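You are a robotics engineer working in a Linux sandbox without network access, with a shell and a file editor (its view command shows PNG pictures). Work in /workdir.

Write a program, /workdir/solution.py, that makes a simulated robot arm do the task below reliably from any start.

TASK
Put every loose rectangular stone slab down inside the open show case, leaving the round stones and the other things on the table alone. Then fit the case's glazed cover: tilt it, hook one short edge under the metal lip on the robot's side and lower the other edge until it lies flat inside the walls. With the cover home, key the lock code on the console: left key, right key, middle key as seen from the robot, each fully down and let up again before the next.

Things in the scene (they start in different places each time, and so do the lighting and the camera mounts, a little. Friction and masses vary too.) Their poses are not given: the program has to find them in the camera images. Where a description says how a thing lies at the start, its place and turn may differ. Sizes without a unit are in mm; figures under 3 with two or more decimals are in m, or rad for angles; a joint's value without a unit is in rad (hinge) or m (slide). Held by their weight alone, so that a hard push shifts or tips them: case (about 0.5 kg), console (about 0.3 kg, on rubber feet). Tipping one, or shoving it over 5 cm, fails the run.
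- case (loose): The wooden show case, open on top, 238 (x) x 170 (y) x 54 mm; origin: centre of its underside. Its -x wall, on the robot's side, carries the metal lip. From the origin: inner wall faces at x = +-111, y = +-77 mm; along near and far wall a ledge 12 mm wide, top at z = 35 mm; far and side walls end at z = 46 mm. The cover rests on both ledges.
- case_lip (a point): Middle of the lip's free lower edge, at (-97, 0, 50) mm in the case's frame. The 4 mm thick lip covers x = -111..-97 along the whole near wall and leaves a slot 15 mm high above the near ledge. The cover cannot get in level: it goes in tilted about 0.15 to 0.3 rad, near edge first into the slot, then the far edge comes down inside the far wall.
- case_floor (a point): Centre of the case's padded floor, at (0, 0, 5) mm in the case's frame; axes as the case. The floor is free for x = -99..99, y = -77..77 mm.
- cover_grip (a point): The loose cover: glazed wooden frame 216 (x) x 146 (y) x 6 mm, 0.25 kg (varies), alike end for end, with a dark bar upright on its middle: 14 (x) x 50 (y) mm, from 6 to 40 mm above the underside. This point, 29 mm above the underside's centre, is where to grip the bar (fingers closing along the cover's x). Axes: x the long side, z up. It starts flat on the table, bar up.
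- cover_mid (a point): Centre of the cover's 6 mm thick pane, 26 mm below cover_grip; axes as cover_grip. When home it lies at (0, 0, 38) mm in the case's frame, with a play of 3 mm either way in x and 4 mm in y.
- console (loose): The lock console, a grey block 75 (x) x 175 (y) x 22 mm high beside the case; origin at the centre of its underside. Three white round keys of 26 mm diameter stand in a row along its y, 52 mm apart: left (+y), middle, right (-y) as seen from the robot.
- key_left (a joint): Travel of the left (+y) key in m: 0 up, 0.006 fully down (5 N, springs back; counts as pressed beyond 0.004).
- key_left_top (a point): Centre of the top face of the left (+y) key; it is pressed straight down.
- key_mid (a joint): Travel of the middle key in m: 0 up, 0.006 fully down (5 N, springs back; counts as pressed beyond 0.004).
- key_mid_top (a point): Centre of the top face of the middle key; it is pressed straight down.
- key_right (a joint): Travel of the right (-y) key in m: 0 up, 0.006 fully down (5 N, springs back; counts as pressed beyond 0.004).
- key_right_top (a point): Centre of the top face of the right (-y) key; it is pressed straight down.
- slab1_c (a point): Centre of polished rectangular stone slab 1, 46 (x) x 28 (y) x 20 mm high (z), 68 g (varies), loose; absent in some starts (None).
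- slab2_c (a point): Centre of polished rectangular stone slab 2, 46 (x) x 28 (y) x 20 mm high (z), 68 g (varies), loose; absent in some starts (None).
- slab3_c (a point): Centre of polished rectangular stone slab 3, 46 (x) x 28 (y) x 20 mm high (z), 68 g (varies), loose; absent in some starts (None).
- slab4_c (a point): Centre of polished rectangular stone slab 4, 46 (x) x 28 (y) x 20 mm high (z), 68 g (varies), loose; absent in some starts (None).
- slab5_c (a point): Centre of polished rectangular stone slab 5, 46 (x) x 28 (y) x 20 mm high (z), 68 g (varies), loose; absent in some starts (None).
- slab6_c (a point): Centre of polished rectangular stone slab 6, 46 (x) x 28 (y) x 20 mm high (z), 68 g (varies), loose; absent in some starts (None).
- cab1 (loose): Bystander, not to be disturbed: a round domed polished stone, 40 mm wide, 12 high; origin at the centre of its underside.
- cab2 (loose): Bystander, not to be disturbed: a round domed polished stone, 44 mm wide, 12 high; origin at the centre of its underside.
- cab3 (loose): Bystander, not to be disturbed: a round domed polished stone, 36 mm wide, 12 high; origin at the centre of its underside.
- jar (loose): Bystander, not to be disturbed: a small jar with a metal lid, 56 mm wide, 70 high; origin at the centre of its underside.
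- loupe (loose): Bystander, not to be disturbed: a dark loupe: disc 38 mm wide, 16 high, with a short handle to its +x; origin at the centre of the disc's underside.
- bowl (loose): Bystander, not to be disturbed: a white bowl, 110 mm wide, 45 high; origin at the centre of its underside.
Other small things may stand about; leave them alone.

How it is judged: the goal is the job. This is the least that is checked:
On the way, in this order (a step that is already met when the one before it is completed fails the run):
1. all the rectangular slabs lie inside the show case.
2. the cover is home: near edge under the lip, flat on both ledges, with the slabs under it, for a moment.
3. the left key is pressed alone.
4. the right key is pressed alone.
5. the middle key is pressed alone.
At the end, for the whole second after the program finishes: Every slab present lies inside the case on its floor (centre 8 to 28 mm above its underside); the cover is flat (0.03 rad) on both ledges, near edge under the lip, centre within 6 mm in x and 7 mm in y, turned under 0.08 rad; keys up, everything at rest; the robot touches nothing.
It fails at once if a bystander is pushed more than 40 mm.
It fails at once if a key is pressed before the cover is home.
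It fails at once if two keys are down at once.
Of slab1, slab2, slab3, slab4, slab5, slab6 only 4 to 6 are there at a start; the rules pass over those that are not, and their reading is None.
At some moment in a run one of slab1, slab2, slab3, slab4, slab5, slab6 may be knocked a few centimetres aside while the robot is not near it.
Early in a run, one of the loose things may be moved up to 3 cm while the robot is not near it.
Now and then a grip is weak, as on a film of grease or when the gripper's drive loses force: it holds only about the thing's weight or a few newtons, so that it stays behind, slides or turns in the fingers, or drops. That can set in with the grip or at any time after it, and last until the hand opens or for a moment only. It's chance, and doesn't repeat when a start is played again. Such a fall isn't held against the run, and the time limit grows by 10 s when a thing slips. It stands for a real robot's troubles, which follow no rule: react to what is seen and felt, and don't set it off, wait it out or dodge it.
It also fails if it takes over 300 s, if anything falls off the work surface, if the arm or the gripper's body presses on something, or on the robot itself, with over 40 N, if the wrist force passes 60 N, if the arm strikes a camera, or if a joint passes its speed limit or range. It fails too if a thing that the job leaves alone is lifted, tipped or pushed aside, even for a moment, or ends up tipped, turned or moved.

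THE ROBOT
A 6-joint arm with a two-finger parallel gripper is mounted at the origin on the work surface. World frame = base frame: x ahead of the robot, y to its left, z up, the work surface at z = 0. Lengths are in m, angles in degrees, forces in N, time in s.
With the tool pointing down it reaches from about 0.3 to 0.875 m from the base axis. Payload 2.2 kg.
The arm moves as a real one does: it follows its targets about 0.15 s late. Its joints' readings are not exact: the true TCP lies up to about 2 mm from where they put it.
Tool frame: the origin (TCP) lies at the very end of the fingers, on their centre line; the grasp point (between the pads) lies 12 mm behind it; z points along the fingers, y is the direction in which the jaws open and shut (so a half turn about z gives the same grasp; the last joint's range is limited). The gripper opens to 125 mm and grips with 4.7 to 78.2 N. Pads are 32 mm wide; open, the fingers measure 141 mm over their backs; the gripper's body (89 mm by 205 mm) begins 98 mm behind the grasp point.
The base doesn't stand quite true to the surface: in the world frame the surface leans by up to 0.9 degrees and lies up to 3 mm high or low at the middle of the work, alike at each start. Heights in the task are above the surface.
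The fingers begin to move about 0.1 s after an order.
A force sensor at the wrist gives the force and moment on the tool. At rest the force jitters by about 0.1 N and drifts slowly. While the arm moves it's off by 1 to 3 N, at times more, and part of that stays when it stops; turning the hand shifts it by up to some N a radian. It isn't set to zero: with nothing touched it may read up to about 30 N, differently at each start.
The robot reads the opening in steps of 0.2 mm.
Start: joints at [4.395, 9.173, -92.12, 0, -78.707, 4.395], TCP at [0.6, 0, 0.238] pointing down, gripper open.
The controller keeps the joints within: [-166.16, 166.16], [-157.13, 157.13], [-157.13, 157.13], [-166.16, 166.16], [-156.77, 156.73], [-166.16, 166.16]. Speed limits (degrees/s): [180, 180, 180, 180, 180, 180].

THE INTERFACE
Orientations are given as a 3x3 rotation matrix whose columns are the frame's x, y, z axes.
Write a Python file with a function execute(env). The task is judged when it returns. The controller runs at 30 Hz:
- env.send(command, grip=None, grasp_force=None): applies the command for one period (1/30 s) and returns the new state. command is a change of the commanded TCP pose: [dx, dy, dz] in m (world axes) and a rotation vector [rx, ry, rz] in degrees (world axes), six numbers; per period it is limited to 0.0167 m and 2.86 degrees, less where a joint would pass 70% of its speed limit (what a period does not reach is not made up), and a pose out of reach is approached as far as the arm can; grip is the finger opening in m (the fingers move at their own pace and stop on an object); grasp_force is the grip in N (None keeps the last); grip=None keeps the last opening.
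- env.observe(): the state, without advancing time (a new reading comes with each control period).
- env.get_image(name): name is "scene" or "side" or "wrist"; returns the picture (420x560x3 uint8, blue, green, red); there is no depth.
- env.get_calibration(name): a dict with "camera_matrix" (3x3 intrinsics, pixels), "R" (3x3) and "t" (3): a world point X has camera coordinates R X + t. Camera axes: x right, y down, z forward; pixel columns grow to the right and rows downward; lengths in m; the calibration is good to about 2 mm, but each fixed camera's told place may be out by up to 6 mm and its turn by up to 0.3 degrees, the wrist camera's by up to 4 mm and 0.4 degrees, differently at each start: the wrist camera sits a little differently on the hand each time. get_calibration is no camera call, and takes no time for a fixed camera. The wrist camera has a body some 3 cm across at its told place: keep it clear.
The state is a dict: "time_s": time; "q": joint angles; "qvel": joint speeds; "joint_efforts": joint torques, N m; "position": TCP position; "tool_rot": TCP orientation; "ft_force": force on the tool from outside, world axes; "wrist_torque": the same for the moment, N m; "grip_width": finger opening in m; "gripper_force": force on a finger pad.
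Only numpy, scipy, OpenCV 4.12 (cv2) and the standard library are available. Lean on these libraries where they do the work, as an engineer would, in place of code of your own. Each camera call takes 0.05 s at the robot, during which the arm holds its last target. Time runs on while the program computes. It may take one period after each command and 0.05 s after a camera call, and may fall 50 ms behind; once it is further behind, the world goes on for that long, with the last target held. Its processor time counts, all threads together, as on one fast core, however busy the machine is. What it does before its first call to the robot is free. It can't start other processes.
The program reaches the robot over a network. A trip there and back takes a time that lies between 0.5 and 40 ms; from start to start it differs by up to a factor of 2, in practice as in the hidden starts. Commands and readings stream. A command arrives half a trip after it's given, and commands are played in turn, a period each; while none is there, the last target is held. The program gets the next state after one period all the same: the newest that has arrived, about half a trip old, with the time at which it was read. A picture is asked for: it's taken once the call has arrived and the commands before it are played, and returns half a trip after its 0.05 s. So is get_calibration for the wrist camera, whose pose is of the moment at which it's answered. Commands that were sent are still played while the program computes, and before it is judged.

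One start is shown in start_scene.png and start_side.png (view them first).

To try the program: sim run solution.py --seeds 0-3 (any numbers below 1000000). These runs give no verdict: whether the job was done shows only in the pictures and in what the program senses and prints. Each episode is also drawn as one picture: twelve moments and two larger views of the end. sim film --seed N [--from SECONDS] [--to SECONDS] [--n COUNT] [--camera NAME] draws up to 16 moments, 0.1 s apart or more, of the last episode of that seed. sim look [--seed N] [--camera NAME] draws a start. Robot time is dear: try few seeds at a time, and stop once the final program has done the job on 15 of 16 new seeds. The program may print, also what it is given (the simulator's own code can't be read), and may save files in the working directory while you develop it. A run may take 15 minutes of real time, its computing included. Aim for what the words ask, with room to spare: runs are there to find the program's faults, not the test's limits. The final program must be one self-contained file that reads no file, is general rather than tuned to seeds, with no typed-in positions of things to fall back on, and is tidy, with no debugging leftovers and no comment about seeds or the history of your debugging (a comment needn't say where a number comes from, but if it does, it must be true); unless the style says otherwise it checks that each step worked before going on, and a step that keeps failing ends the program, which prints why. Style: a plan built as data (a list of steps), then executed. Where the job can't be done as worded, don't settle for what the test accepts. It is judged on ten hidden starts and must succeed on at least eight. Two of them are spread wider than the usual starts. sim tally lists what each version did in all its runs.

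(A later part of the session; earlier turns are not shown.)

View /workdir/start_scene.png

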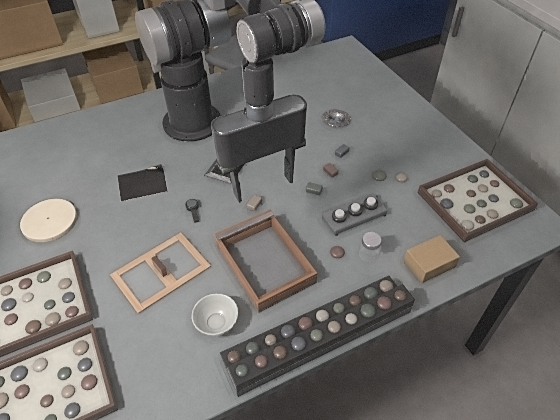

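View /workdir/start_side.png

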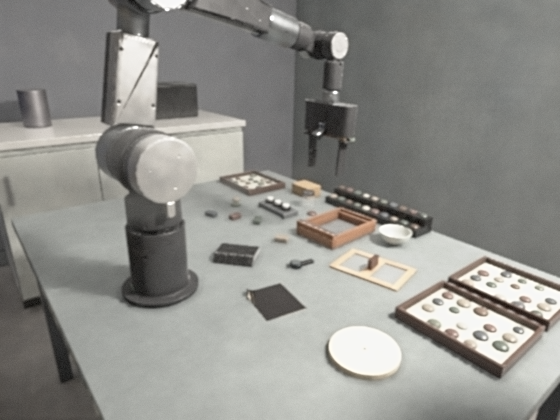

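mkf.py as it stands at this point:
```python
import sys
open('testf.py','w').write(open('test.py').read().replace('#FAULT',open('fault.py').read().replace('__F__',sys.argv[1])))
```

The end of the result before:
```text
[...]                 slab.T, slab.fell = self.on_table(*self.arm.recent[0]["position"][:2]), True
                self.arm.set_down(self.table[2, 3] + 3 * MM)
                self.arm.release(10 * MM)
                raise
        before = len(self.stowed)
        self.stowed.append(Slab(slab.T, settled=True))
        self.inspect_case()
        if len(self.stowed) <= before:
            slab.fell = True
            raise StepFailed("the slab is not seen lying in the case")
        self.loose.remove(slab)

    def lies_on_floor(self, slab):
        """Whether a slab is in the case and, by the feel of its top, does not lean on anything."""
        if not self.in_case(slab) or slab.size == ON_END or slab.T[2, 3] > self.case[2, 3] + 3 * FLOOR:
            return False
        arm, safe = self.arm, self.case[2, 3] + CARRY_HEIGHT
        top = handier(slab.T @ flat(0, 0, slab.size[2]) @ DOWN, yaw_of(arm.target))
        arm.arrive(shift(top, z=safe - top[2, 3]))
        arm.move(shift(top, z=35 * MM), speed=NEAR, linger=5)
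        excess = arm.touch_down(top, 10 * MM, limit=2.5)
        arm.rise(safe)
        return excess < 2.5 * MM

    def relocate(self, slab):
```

```bash
cd /workdir; sim run test.py --seeds 303 | grep -v -E "in hand|press|find the"; python3 mkf.py "[lambda j:slabheld(j) and cx(j)[2]>70 and 25<cx(j)[0]<60 and len(j.stowed)==1, lambda j:slabheld(j) and cx(j)[2]>70 and -128<cx(j)[0]<-110 and abs(cx(j)[1])<50 and len(j.stowed)==2, lambda j:slabheld(j) and cx(j)[2]>70 and -110<cx(j)[0]<-85 and abs(cx(j)[1])<50 and len(j.stowed)==3,lambda j:covheld(j) and cx(j)[2]>95 and cx(j)[1]>-215,lambda j:covheld(j) and 70<cx(j)[2]<80 and abs(cx(j)[1])<3 and cx(j)[0]<0]"; sim run testf.py --seeds 7 | grep -v -E "press|find the"
```

```text
seed 303: ran (167.62 s, 22.42 s of it while the program computed)
  peaks (forces smoothed over 0.04 s; joint_speed as a share of its limit): {'wrist_N': 12.98, 'joint_speed': 0.51}
  printed:
      table [(445, 65, 3, 20, 0.8), (541, 191, 2, 20, 0.72), (467, 145, 3, 20, 0.72), (404, 402, 1, 20, 0.66)]
     33.6 s  survey the table: done
     40.2 s  look at the case again: done
      reloc True [(445, 65, 3, 20, 0.86)]
        touch 0.4
        touch -0.1
      in case [0.86] [618.0, -28.5, 3.4, -0.4, 0.1, -4.0]
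     56.7 s  stow slab 1: done
      reloc True [(467, 146, 3, 20, 0.76)]
        touch 0.8
        touch -0.2
      in case [0.85, 0.77] [617.9, -28.5, 3.4, -0.4, 0.1, -4.1]
     72.7 s  stow slab 2: done
      reloc True [(540, 192, 2, 20, 0.77)]
        touch 1.0
        touch -0.1
      in case [0.85, 0.77, 0.73] [617.9, -28.5, 3.4, -0.4, 0.1, -4.0]
     87.9 s  stow slab 3: done
      reloc True [(402, 402, 1, 20, 0.76)]
        touch 1.9
        touch -0.1
      in case [0.86, 0.77, 0.77, 0.75] [618.0, -28.4, 3.4, -0.4, 0.1, -4.0]
    106.5 s  stow slab 4: done
      table []
      in case [0.86, 0.77, 0.76, 0.75] [617.9, -28.5, 3.4, -0.4, 0.1, -4.0]
      strays [(656, -42, 8, 20, 0.86), (558, -56, 9, 20, 0.76), (690, 5, 8, 20, 0.74), (564, 7, 8, 20, 0.73)]
      reloc True [(656, -42, 8, 20, 0.86)]
        touch 0.1
      probe True
      in case [0.85, 0.77, 0.76, 0.76] [618.1, -28.5, 3.4, -0.4, 0.1, -4.0]
    129.2 s  check that every slab is in the case: done
      cover [-151.8, -224.2, 0.1, -0.4, -0.0, 89.2]
      cover [-0.1, 0.0, 37.4, -0.7, -0.6, -0.0]
    146.9 s  fit the cover: done
      keys [628.5, 237.2, 45.0, 0.0, 0.0, 10.8]
    166.3 s  withdraw: done
    The job is done.
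    rec 16
seed 303 drawn, picture: /workdir/pics/film_23_303.png
1 run
seed 7: ran (191.08 s, 17.45 s of it while the program computed)
  peaks (forces smoothed over 0.04 s; joint_speed as a share of its limit): {'wrist_N': 12.73, 'joint_speed': 0.51}
  printed:
      table [(414, 220, 3, 20, 0.77), (499, 157, 3, 20, 0.7), (421, 46, 4, 20, 0.67), (294, 366, 2, 20, 0.67), (481, 326, 1, 20, 0.63)]
     27.5 s  survey the table: done
     33.7 s  look at the case again: done
      reloc True [(499, 157, 3, 20, 0.76)]
        touch 0.5
        touch -0.7
      in case [0.75] [648.4, -14.6, 3.7, -0.5, 0.1, -4.6]
     51.1 s  stow slab 1: done
      reloc True [(421, 46, 4, 20, 0.75)]
        touch -0.1
      DROP at 61.7667 [30.53 32.35 81.64]
     62.7 s  stow slab 2, try 1: it slipped out of the fingers
      strays [(705, -51, 9, 20, 0.72), (710, -13, 8, 28, 0.65), (708, 11, 8, 20, 0.56)]
      reloc True [(710, -13, 8, 28, 0.65)]
        touch -0.3
      probe True
      in case [0.75, 0.74] [648.5, -14.6, 3.7, -0.5, 0.1, -4.5]
     72.9 s  stow slab 2: done
      reloc True [(414, 221, 3, 20, 0.84)]
        touch 0.9
      DROP at 82.8333 [-122.96  -30.88   79.89]
     84.2 s  stow slab 3, try 1: it slipped out of the fingers
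      strays [(608, -49, 9, 20, 0.81)]
      reloc True [(608, -49, 9, 20, 0.81)]
        touch -0.5
      probe True
      in case [0.83, 0.74, 0.76] [648.4, -14.7, 3.7, -0.5, 0.1, -4.6]
     93.7 s  stow slab 3: done
      reloc True [(449, 312, 2, 20, 0.66)]
        touch 1.5
      DROP at 103.5583 [-106.54   30.82   80.66]
    104.8 s  stow slab 4, try 1: it slipped out of the fingers
      strays [(608, -49, 9, 20, 0.82), (580, 14, 9, 20, 0.65)]
      reloc True [(580, 14, 9, 20, 0.65)]
        touch -0.2
      probe True
      in case [0.82, 0.75, 0.68, 0.76] [648.3, -14.6, 3.7, -0.5, 0.1, -4.5]
    114.1 s  stow slab 4: done
      reloc True [(294, 367, 2, 20, 0.7)]
        touch 1.9
        touch -0.4
      in case [0.82, 0.75, 0.74, 0.78, 0.66] [648.4, -14.6, 3.7, -0.5, 0.1, -4.5]
    131.5 s  stow slab 5: done
      table []
      in case [0.82, 0.75, 0.74, 0.75, 0.6] [648.3, -14.7, 3.7, -0.5, 0.1, -4.5]
    144.7 s  check that every slab is in the case: done
      cover [-169.6, -303.8, -0.8, 0.0, -0.1, 7.0]
      in hand 152.0 [-0.0, 0.1, -1.1, -0.3, 0.0, 0.2] edge [-277.6, -317.9, 79.6, 0.3, 0.0, 7.1]
      DROP at 152.8833 [-113.39 -214.98  100.58]
    154.6 s  fit the cover, try 1: it slipped out of the fingers
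      cover [-84.8, -168.6, 5.4, 0.4, 2.8, 4.2]
      in hand 162.3 [-0.0, 0.1, -1.0, -0.2, 0.0, 0.2] edge [-193.2, -177.6, 91.2, 0.7, 2.9, 4.4]
      in hand 164.0 [-0.0, 0.2, -1.2, -0.1, 0.0, 0.2] edge [-87.2, -0.5, 85.5, -0.1, 0.0, -0.1]
      in hand 164.8 [0.1, 0.2, -0.7, -0.1, 0.0, 0.2] edge [-86.8, -0.3, 65.9, -0.1, -10.8, 0.0]
      in hand 166.3 [0.1, 0.2, -0.5, -0.1, 0.0, 0.2] edge [-87.1, 0.3, 40.8, 0.1, -10.9, -0.0]
      DROP at 167.675 [-0.17  0.29 77.32]
    169.3 s  fit the cover, try 2: it slipped out of the fingers
      cover [2.1, -0.4, 37.8, -0.5, -0.3, -0.1]
    170.6 s  fit the cover: done
      keys [624.1, 260.1, 44.9, 0.0, 0.0, 10.7]
    189.8 s  withdraw: done
    The job is done.
    rec 17
seed 7 drawn, picture: /workdir/pics/film_24_7.png
1 run
```

```bash
cd /workdir; md5sum solution.py; cat > f.sh <<'E'
grep -v -E "(stow slab .|press the .*|find the .*|survey the table|look at the case again|withdraw): done|printed"
E
sim run solution.py --seeds 400-403 | tee v1.txt | sh f.sh; sim run solution.py --seeds 404-407 | tee v2.txt | sh f.sh
```

```text
9ef48df6eae76e963b21c0cd95b84de3  solution.py
seed 400: ran (156.37 s, 15.88 s of it while the program computed)
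  peaks (forces smoothed over 0.04 s; joint_speed as a share of its limit): {'wrist_N': 13.29, 'joint_speed': 0.52}
    118.7 s  check that every slab is in the case: done
    136.7 s  fit the cover: done
    The job is done.
seed 401: ran (157.09 s, 16.98 s of it while the program computed)
  peaks (forces smoothed over 0.04 s; joint_speed as a share of its limit): {'wrist_N': 13.5, 'joint_speed': 0.55}
    119.2 s  check that every slab is in the case: done
    137.8 s  fit the cover: done
    The job is done.
seed 402: ran (148.69 s, 12.47 s of it while the program computed)
  peaks (forces smoothed over 0.04 s; joint_speed as a share of its limit): {'wrist_N': 13.37, 'joint_speed': 0.53}
    111.2 s  check that every slab is in the case: done
    129.7 s  fit the cover: done
    The job is done.
seed 403: ran (191.71 s, 16.41 s of it while the program computed)
  peaks (forces smoothed over 0.04 s; joint_speed as a share of its limit): {'wrist_N': 15.73, 'joint_speed': 0.52}
    154.0 s  check that every slab is in the case: done
    172.0 s  fit the cover: done
    The job is done.
seed 400 drawn, picture: /workdir/pics/film_28_400.png
seed 401 drawn, picture: /workdir/pics/film_28_401.png
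seed 402 drawn, picture: /workdir/pics/film_28_402.png
seed 403 drawn, picture: /workdir/pics/film_28_403.png
4 run
seed 404: ran (159.48 s, 20.25 s of it while the program computed)
  peaks (forces smoothed over 0.04 s; joint_speed as a share of its limit): {'wrist_N': 14.13, 'joint_speed': 0.57}
    121.2 s  check that every slab is in the case: done
    139.8 s  fit the cover: done
    The job is done.
seed 405: ran (201.41 s, 25.93 s of it while the program computed)
  peaks (forces smoothed over 0.04 s; joint_speed as a share of its limit): {'wrist_N': 19.79, 'joint_speed': 0.53}
     74.0 s  stow slab 2, try 1: the slab came to rest above the floor
    162.6 s  check that every slab is in the case: done
    180.8 s  fit the cover: done
    The job is done.
seed 406: ran (169.3 s, 14.6 s of it while the program computed)
  peaks (forces smoothed over 0.04 s; joint_speed as a share of its limit): {'wrist_N': 12.65, 'joint_speed': 0.5}
    131.4 s  check that every slab is in the case: done
    149.2 s  fit the cover: done
    The job is done.
seed 407: ran (154.45 s, 14.12 s of it while the program computed)
  peaks (forces smoothed over 0.04 s; joint_speed as a share of its limit): {'wrist_N': 14.21, 'joint_speed': 0.55}
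    117.5 s  check that every slab is in the case: done
    135.0 s  fit the cover: done
    The job is done.
seed 404 drawn, picture: /workdir/pics/film_32_404.png
seed 405 drawn, picture: /workdir/pics/film_32_405.png
seed 406 drawn, picture: /workdir/pics/film_32_406.png
seed 407 drawn, picture: /workdir/pics/film_32_407.png
4 run
```

```bash
cd /workdir; sim run solution.py --seeds 408-411 | tee v3.txt | sh f.sh; sim run solution.py --seeds 412-415 | tee v4.txt | sh f.sh; cat v2.txt | sed -n '/seed 405: ran/,/job/p'
```

```text
seed 408: ran (184.07 s, 8.47 s of it while the program computed)
  peaks (forces smoothed over 0.04 s; joint_speed as a share of its limit): {'wrist_N': 17.43, 'joint_speed': 0.56}
     43.8 s  stow slab 1, try 1: the slab came to rest above the floor
     62.3 s  stow slab 2, try 1: it slipped out of the fingers
    146.2 s  check that every slab is in the case: done
    164.3 s  fit the cover: done
    The job is done.
seed 409: ran (154.64 s, 13.18 s of it while the program computed)
  peaks (forces smoothed over 0.04 s; joint_speed as a share of its limit): {'wrist_N': 14.63, 'joint_speed': 0.54}
    115.7 s  check that every slab is in the case: done
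    134.2 s  fit the cover: done
    The job is done.
seed 410: ran (183.57 s, 8.99 s of it while the program computed)
  peaks (forces smoothed over 0.04 s; joint_speed as a share of its limit): {'wrist_N': 20.19, 'joint_speed': 0.5}
     44.0 s  stow slab 1, try 1: the slab came to rest above the floor
     87.0 s  stow slab 3, try 1: the slab came to rest above the floor
    145.7 s  check that every slab is in the case: done
    164.1 s  fit the cover: done
    The job is done.
seed 411: ran (170.92 s, 7.95 s of it while the program computed)
  peaks (forces smoothed over 0.04 s; joint_speed as a share of its limit): {'wrist_N': 19.71, 'joint_speed': 0.53}
     42.8 s  stow slab 1, try 1: the slab came to rest above the floor
    133.3 s  check that every slab is in the case: done
    151.5 s  fit the cover: done
    The job is done.
seed 408 drawn, picture: /workdir/pics/film_36_408.png
seed 409 drawn, picture: /workdir/pics/film_36_409.png
seed 410 drawn, picture: /workdir/pics/film_36_410.png
seed 411 drawn, picture: /workdir/pics/film_36_411.png
4 run
seed 412: ran (166.86 s, 10.22 s of it while the program computed)
  peaks (forces smoothed over 0.04 s; joint_speed as a share of its limit): {'wrist_N': 13.32, 'joint_speed': 0.51}
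    129.5 s  check that every slab is in the case: done
    147.0 s  fit the cover: done
    The job is done.
seed 413: ran (185.23 s, 9.66 s of it while the program computed)
  peaks (forces smoothed over 0.04 s; joint_speed as a share of its limit): {'wrist_N': 14.42, 'joint_speed': 0.56}
    146.5 s  check that every slab is in the case: done
    165.7 s  fit the cover: done
    The job is done.
seed 414: ran (175.86 s, 9.72 s of it while the program computed)
  peaks (forces smoothed over 0.04 s; joint_speed as a share of its limit): {'wrist_N': 13.48, 'joint_speed': 0.51}
     67.0 s  stow slab 3, try 1: a finger came down on something
    136.6 s  check that every slab is in the case: done
    155.2 s  fit the cover: done
    The job is done.
seed 415: ran (156.11 s, 12.17 s of it while the program computed)
  peaks (forces smoothed over 0.04 s; joint_speed as a share of its limit): {'wrist_N': 14.05, 'joint_speed': 0.55}
    112.7 s  check that every slab is in the case: done
    120.1 s  fit the cover, try 1: it slipped out of the fingers
    137.4 s  fit the cover: done
    The job is done.
seed 412 drawn, picture: /workdir/pics/film_40_412.png
seed 413 drawn, picture: /workdir/pics/film_40_413.png
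seed 414 drawn, picture: /workdir/pics/film_40_414.png
seed 415 drawn, picture: /workdir/pics/film_40_415.png
4 run
seed 405: ran (201.41 s, 25.93 s of it while the program computed)
  peaks (forces smoothed over 0.04 s; joint_speed as a share of its limit): {'wrist_N': 19.79, 'joint_speed': 0.53}
  printed:
     22.4 s  find the case: done
     34.3 s  survey the table: done
     42.1 s  look at the case again: done
     58.9 s  stow slab 1: done
     74.0 s  stow slab 2, try 1: the slab came to rest above the floor
     84.6 s  stow slab 2: done
    102.1 s  stow slab 3: done
    118.7 s  stow slab 4: done
    137.7 s  stow slab 5: done
    162.6 s  check that every slab is in the case: done
    180.8 s  fit the cover: done
    183.9 s  find the keys: done
    189.1 s  press the left key: done
    194.1 s  press the right key: done
    198.7 s  press the middle key: done
    200.1 s  withdraw: done
    The job is done.
```

```bash
cd /workdir; cat > ver.py <<'E'
import re,subprocess,cv2,numpy as np
txt=''.join(open(f'v{i}.txt').read() for i in (1,2,3,4))
def film(s,a,b,n,c):
    o=subprocess.run(f'sim film --seed {s} --from {a} --to {b} --n {n} --camera {c}',shell=True,capture_output=True,text=True).stdout
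    return cv2.imread(o.split()[-1])
for m in re.finditer(r'seed (\d+): ran \(([\d.]+) s.*?([\d.]+) s  fit the cover: done',txt,re.S):
    s,e,c=m[1],float(m[2]),float(m[3])
    A=film(s,0,e,2,'scene');B=film(s,c-.2,c-.05,2,'wrist');print(s,A.shape,B.shape)
    cv2.imwrite(f'd/A{s}.png',A);cv2.imwrite(f'd/B{s}.png',B)
E
python3 ver.py
```

```text
400 (450, 1200, 3) (450, 1200, 3)
401 (450, 1200, 3) (450, 1200, 3)
402 (450, 1200, 3) (450, 1200, 3)
403 (450, 1200, 3) (450, 1200, 3)
404 (450, 1200, 3) (450, 1200, 3)
405 (450, 1200, 3) (450, 1200, 3)
406 (450, 1200, 3) (450, 1200, 3)
407 (450, 1200, 3) (450, 1200, 3)
408 (450, 1200, 3) (450, 1200, 3)
409 (450, 1200, 3) (450, 1200, 3)
410 (450, 1200, 3) (450, 1200, 3)
411 (450, 1200, 3) (450, 1200, 3)
412 (450, 1200, 3) (450, 1200, 3)
413 (450, 1200, 3) (450, 1200, 3)
414 (450, 1200, 3) (450, 1200, 3)
415 (450, 1200, 3) (450, 1200, 3)
```

```bash
cd /workdir; python3 -c "
import cv2,numpy as np
S=range(400,416)
def lab(i,s): i=i.copy();cv2.putText(i,str(s),(4,20),0,.7,(0,255,255),2);return i
B=[lab(cv2.imread(f'd/B{s}.png')[0:270,700:1100],s) for s in S]
cv2.imwrite('m.png',np.vstack([np.hstack(B[i:i+4]) for i in range(0,16,4)]))
for h in (0,1):
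  A=[]
  for s in S[8*h:8*h+8]:
    a=cv2.imread(f'd/A{s}.png');A.append(lab(np.hstack([a[140:400,70:540],a[140:400,670:1140]]),s))
  cv2.imwrite(f'm{h+1}.png',np.vstack([np.hstack(A[i:i+2]) for i in range(0,8,2)]))
"
```

View /workdir/m.png

View /workdir/m1.png

View /workdir/m2.png

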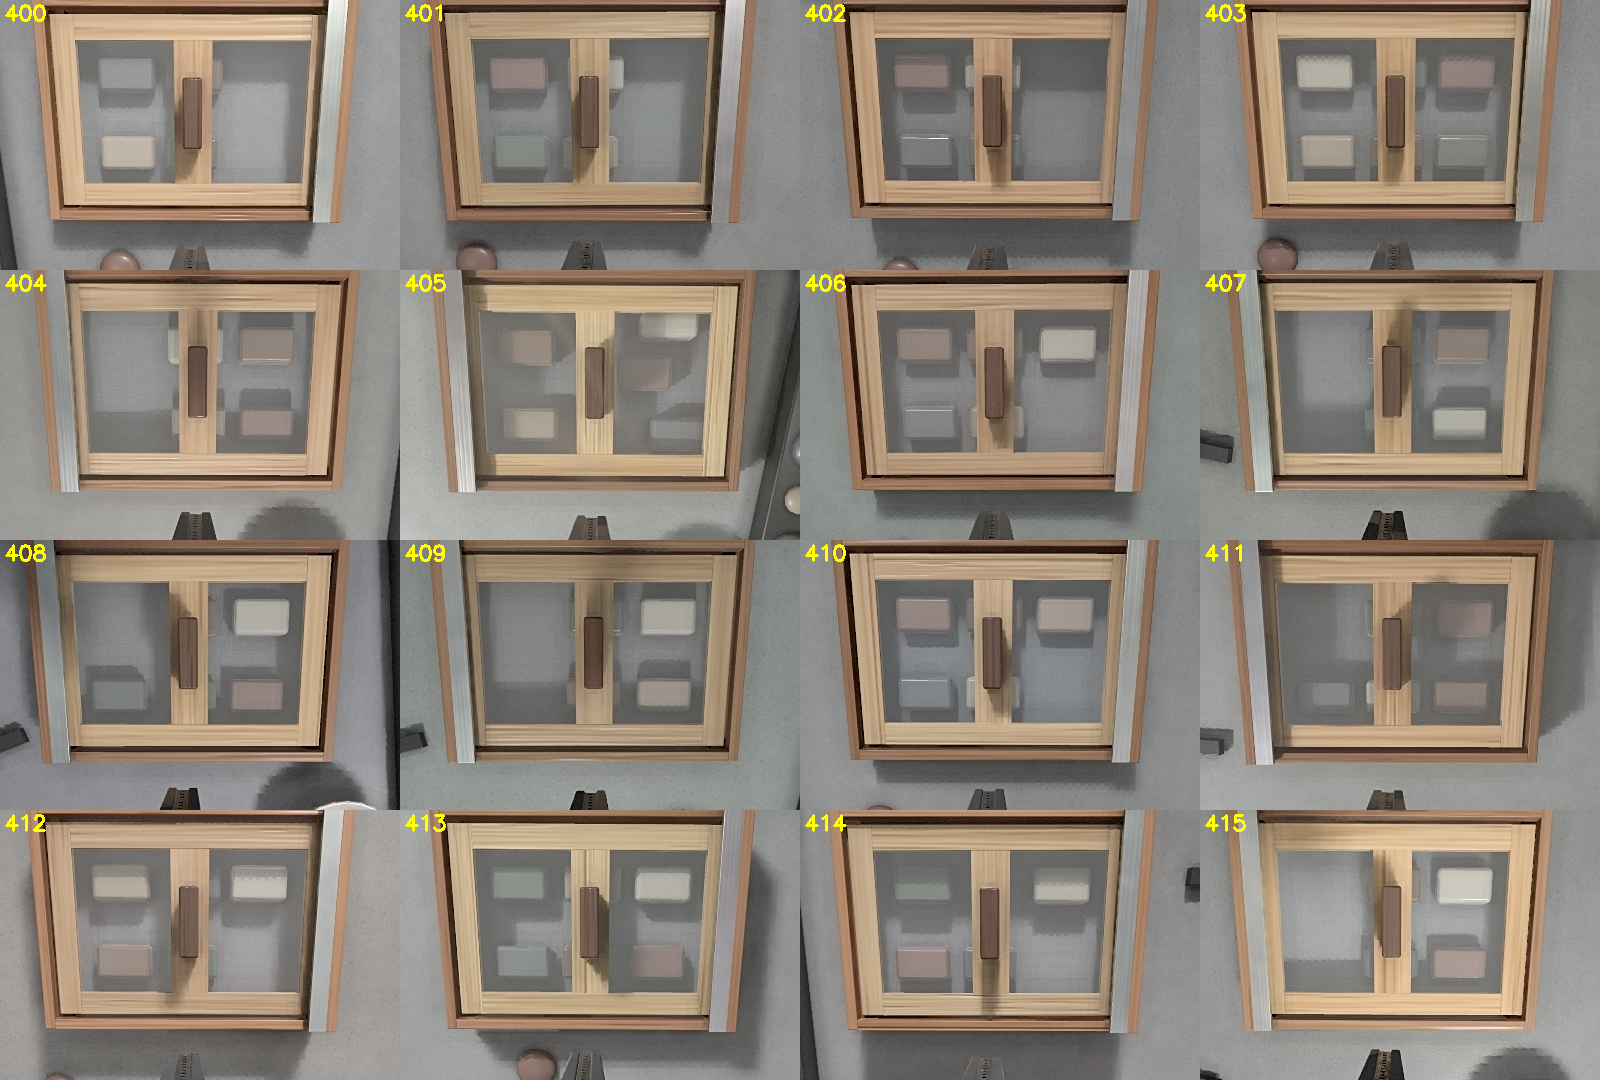

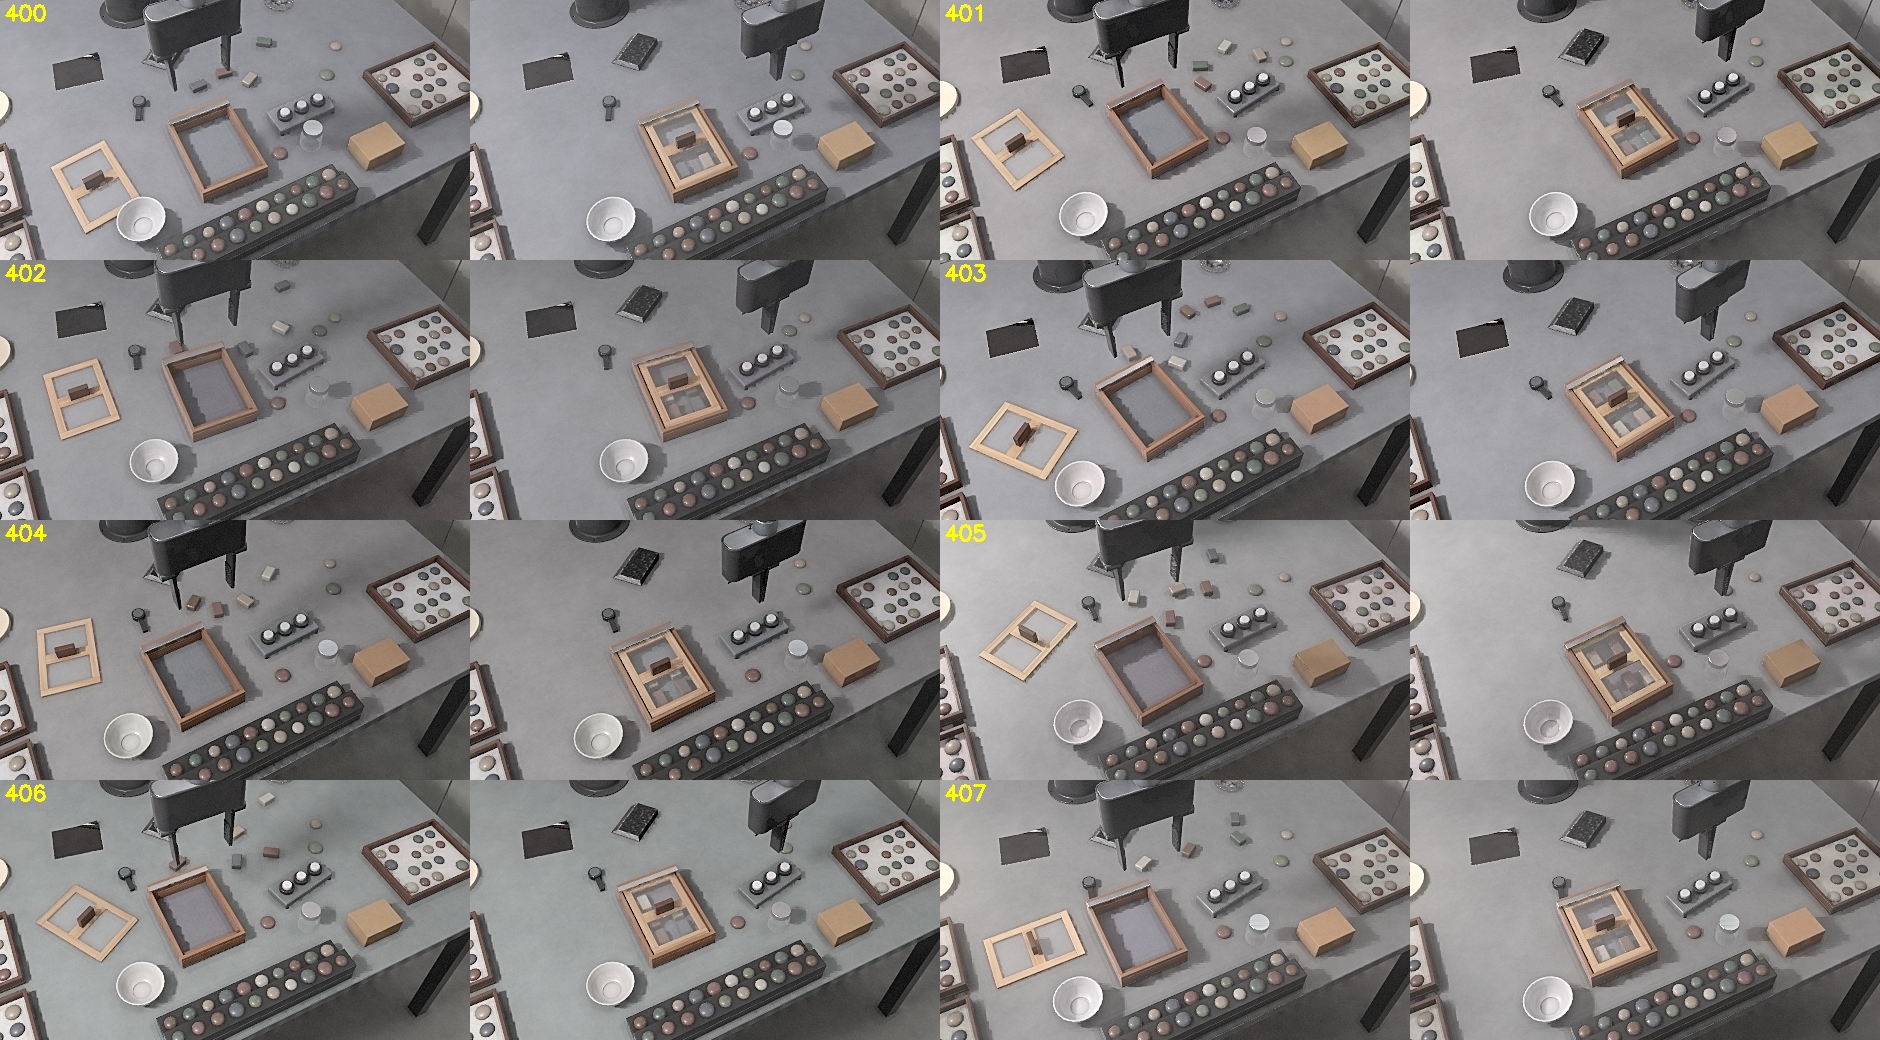

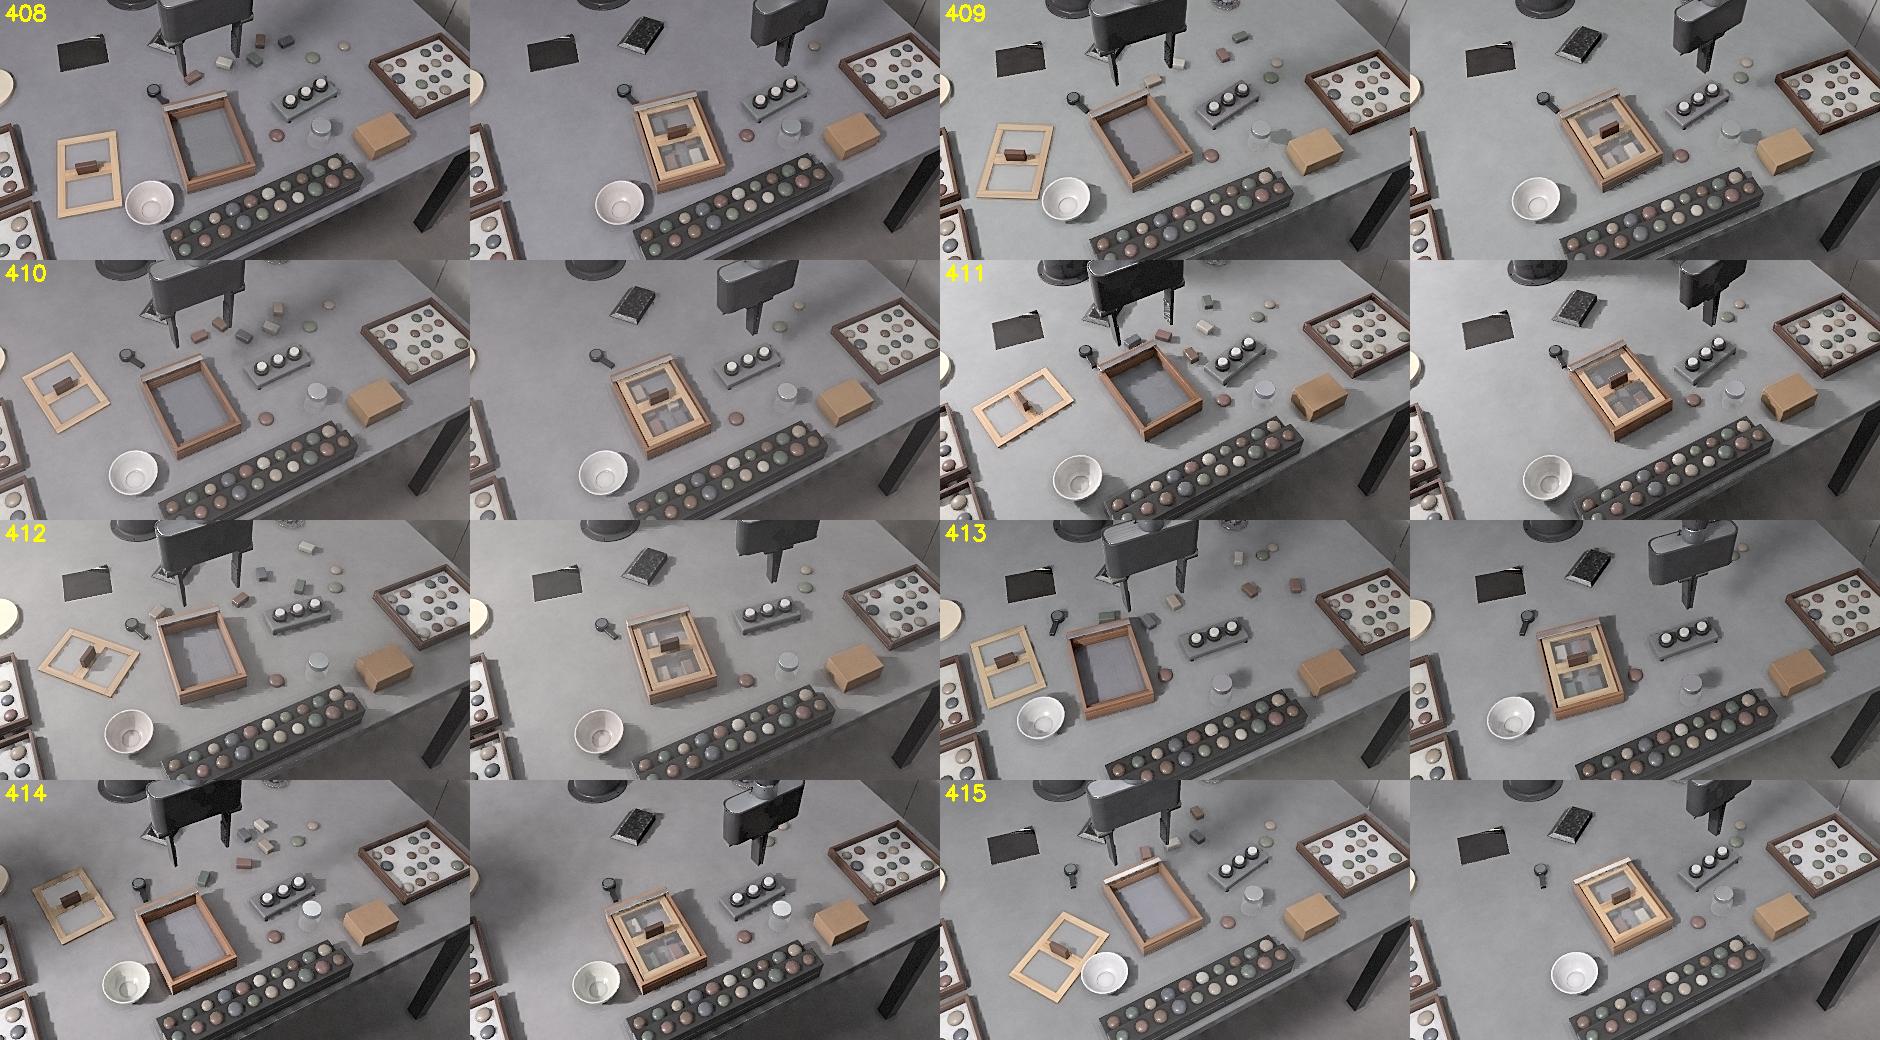

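```bash
cd /workdir; python3 - <<'E'
import subprocess,cv2,numpy as np
def film(s,a,b,n,c):
    o=subprocess.run(f'sim film --seed {s} --from {a} --to {b} --n {n} --camera {c}',shell=True,capture_output=True,text=True).stdout
    return cv2.imread(o.split()[-1])
O=[]
for s,a,b in((414,63,66.5),(405,66,73),(408,34,42.5),(410,34,43),(410,78,86),(411,33,42)):
    f=film(s,a,b,4,'wrist');h,w=f.shape[:2]
    if h>600: f=np.hstack([f[:h//2],f[h//2:]])
    O.append(cv2.resize(f,(1800,int(f.shape[0]*1800/f.shape[1]))))
cv2.imwrite('m.png',np.vstack(O))
E
sim tally | tail -8; md5sum solution.py; python3 -m py_compile solution.py; grep -n -i -E "seed|debug|open\(|pickle" solution.py; wc -l solution.py
```

View /workdir/m.png

```text
version 9, testf.py: 1 runs, on seeds 102; peak wrist force 13 N, highest fall 1 mm, largest shift of a thing to be left alone 0 mm
version 10, test.py: 1 runs, on seeds 114; peak wrist force 14 N, highest fall 0 mm, largest shift of a thing to be left alone 0 mm
version 11, test.py: 4 runs, on seeds 200-203; peak wrist force 15 N, highest fall 0 mm, largest shift of a thing to be left alone 0 mm
version 12, solution.py: 4 runs, on seeds 300-303; peak wrist force 22 N, highest fall 1 mm, largest shift of a thing to be left alone 0 mm
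version 13, testf.py: 1 runs, on seeds 303; peak wrist force 22 N, highest fall 1 mm, largest shift of a thing to be left alone 0 mm
version 14, test.py: 1 runs, on seeds 303; peak wrist force 13 N, highest fall 0 mm, largest shift of a thing to be left alone 0 mm
version 15, testf.py: 1 runs, on seeds 7; peak wrist force 13 N, highest fall 57 mm, largest shift of a thing to be left alone 0 mm
version 16, solution.py as it stands: 16 runs, on seeds 400-415; peak wrist force 20 N, highest fall 1 mm, largest shift of a thing to be left alone 0 mm
9ef48df6eae76e963b21c0cd95b84de3  solution.py
1191 solution.py
```

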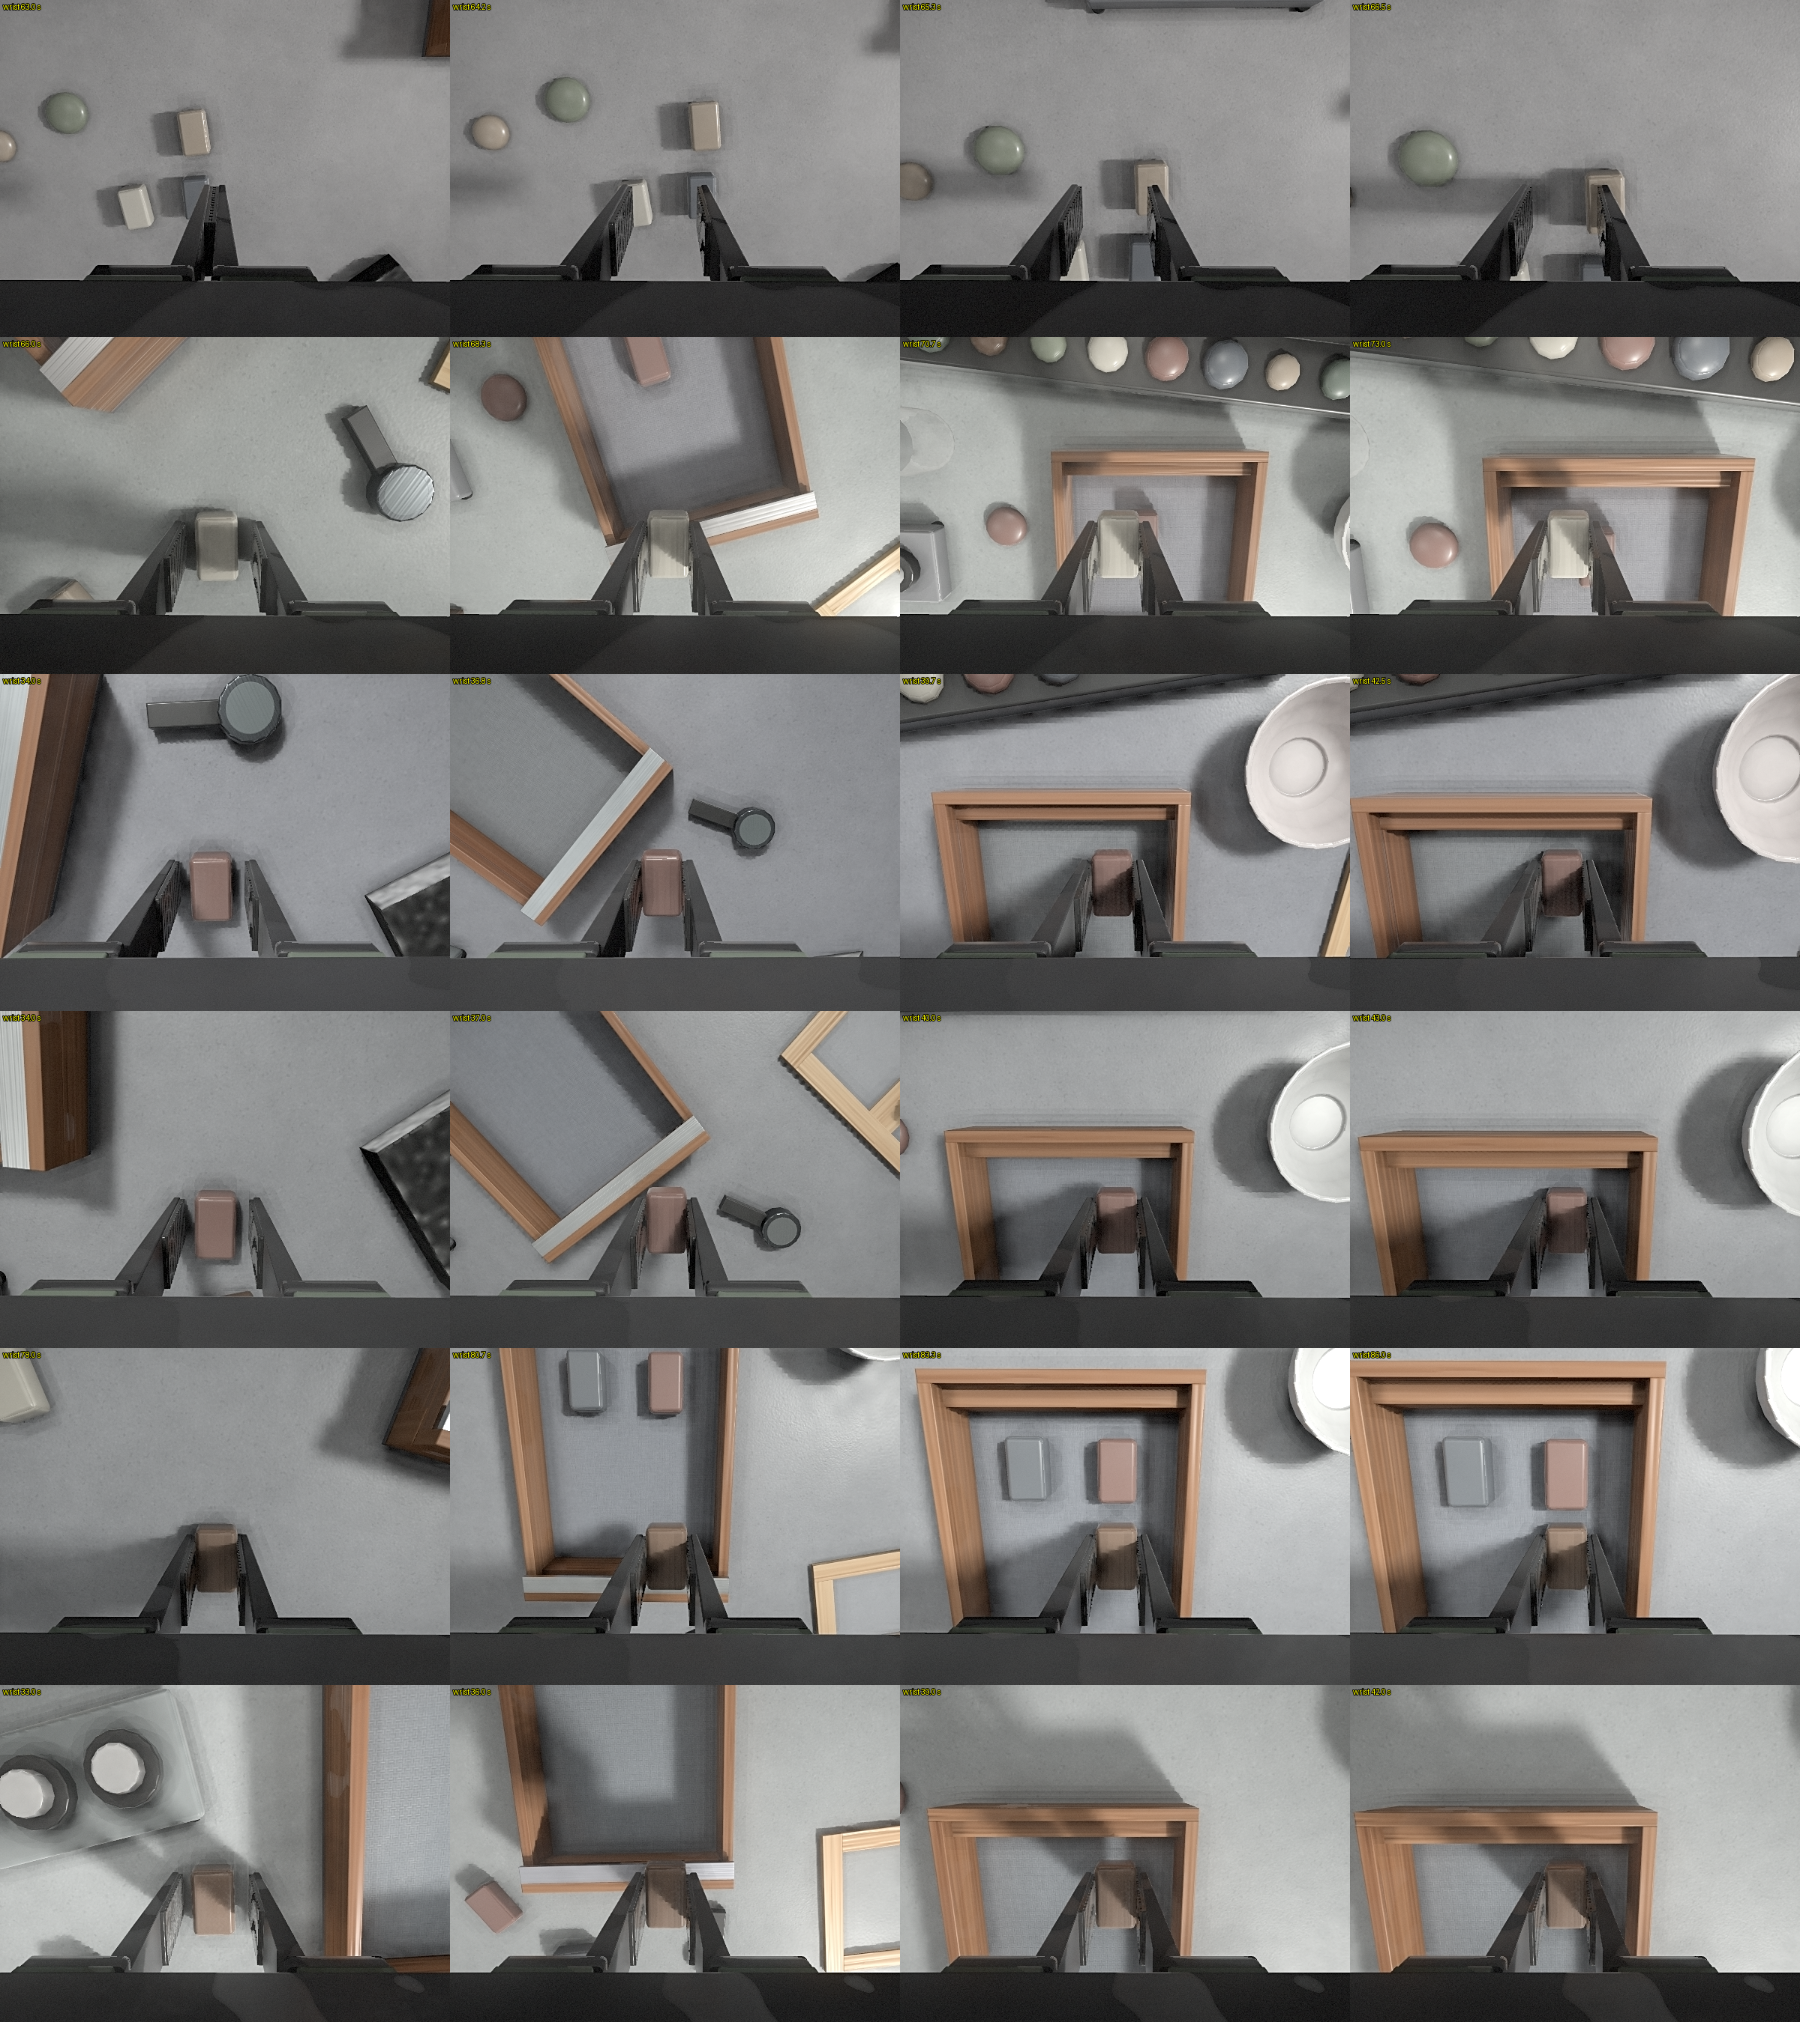

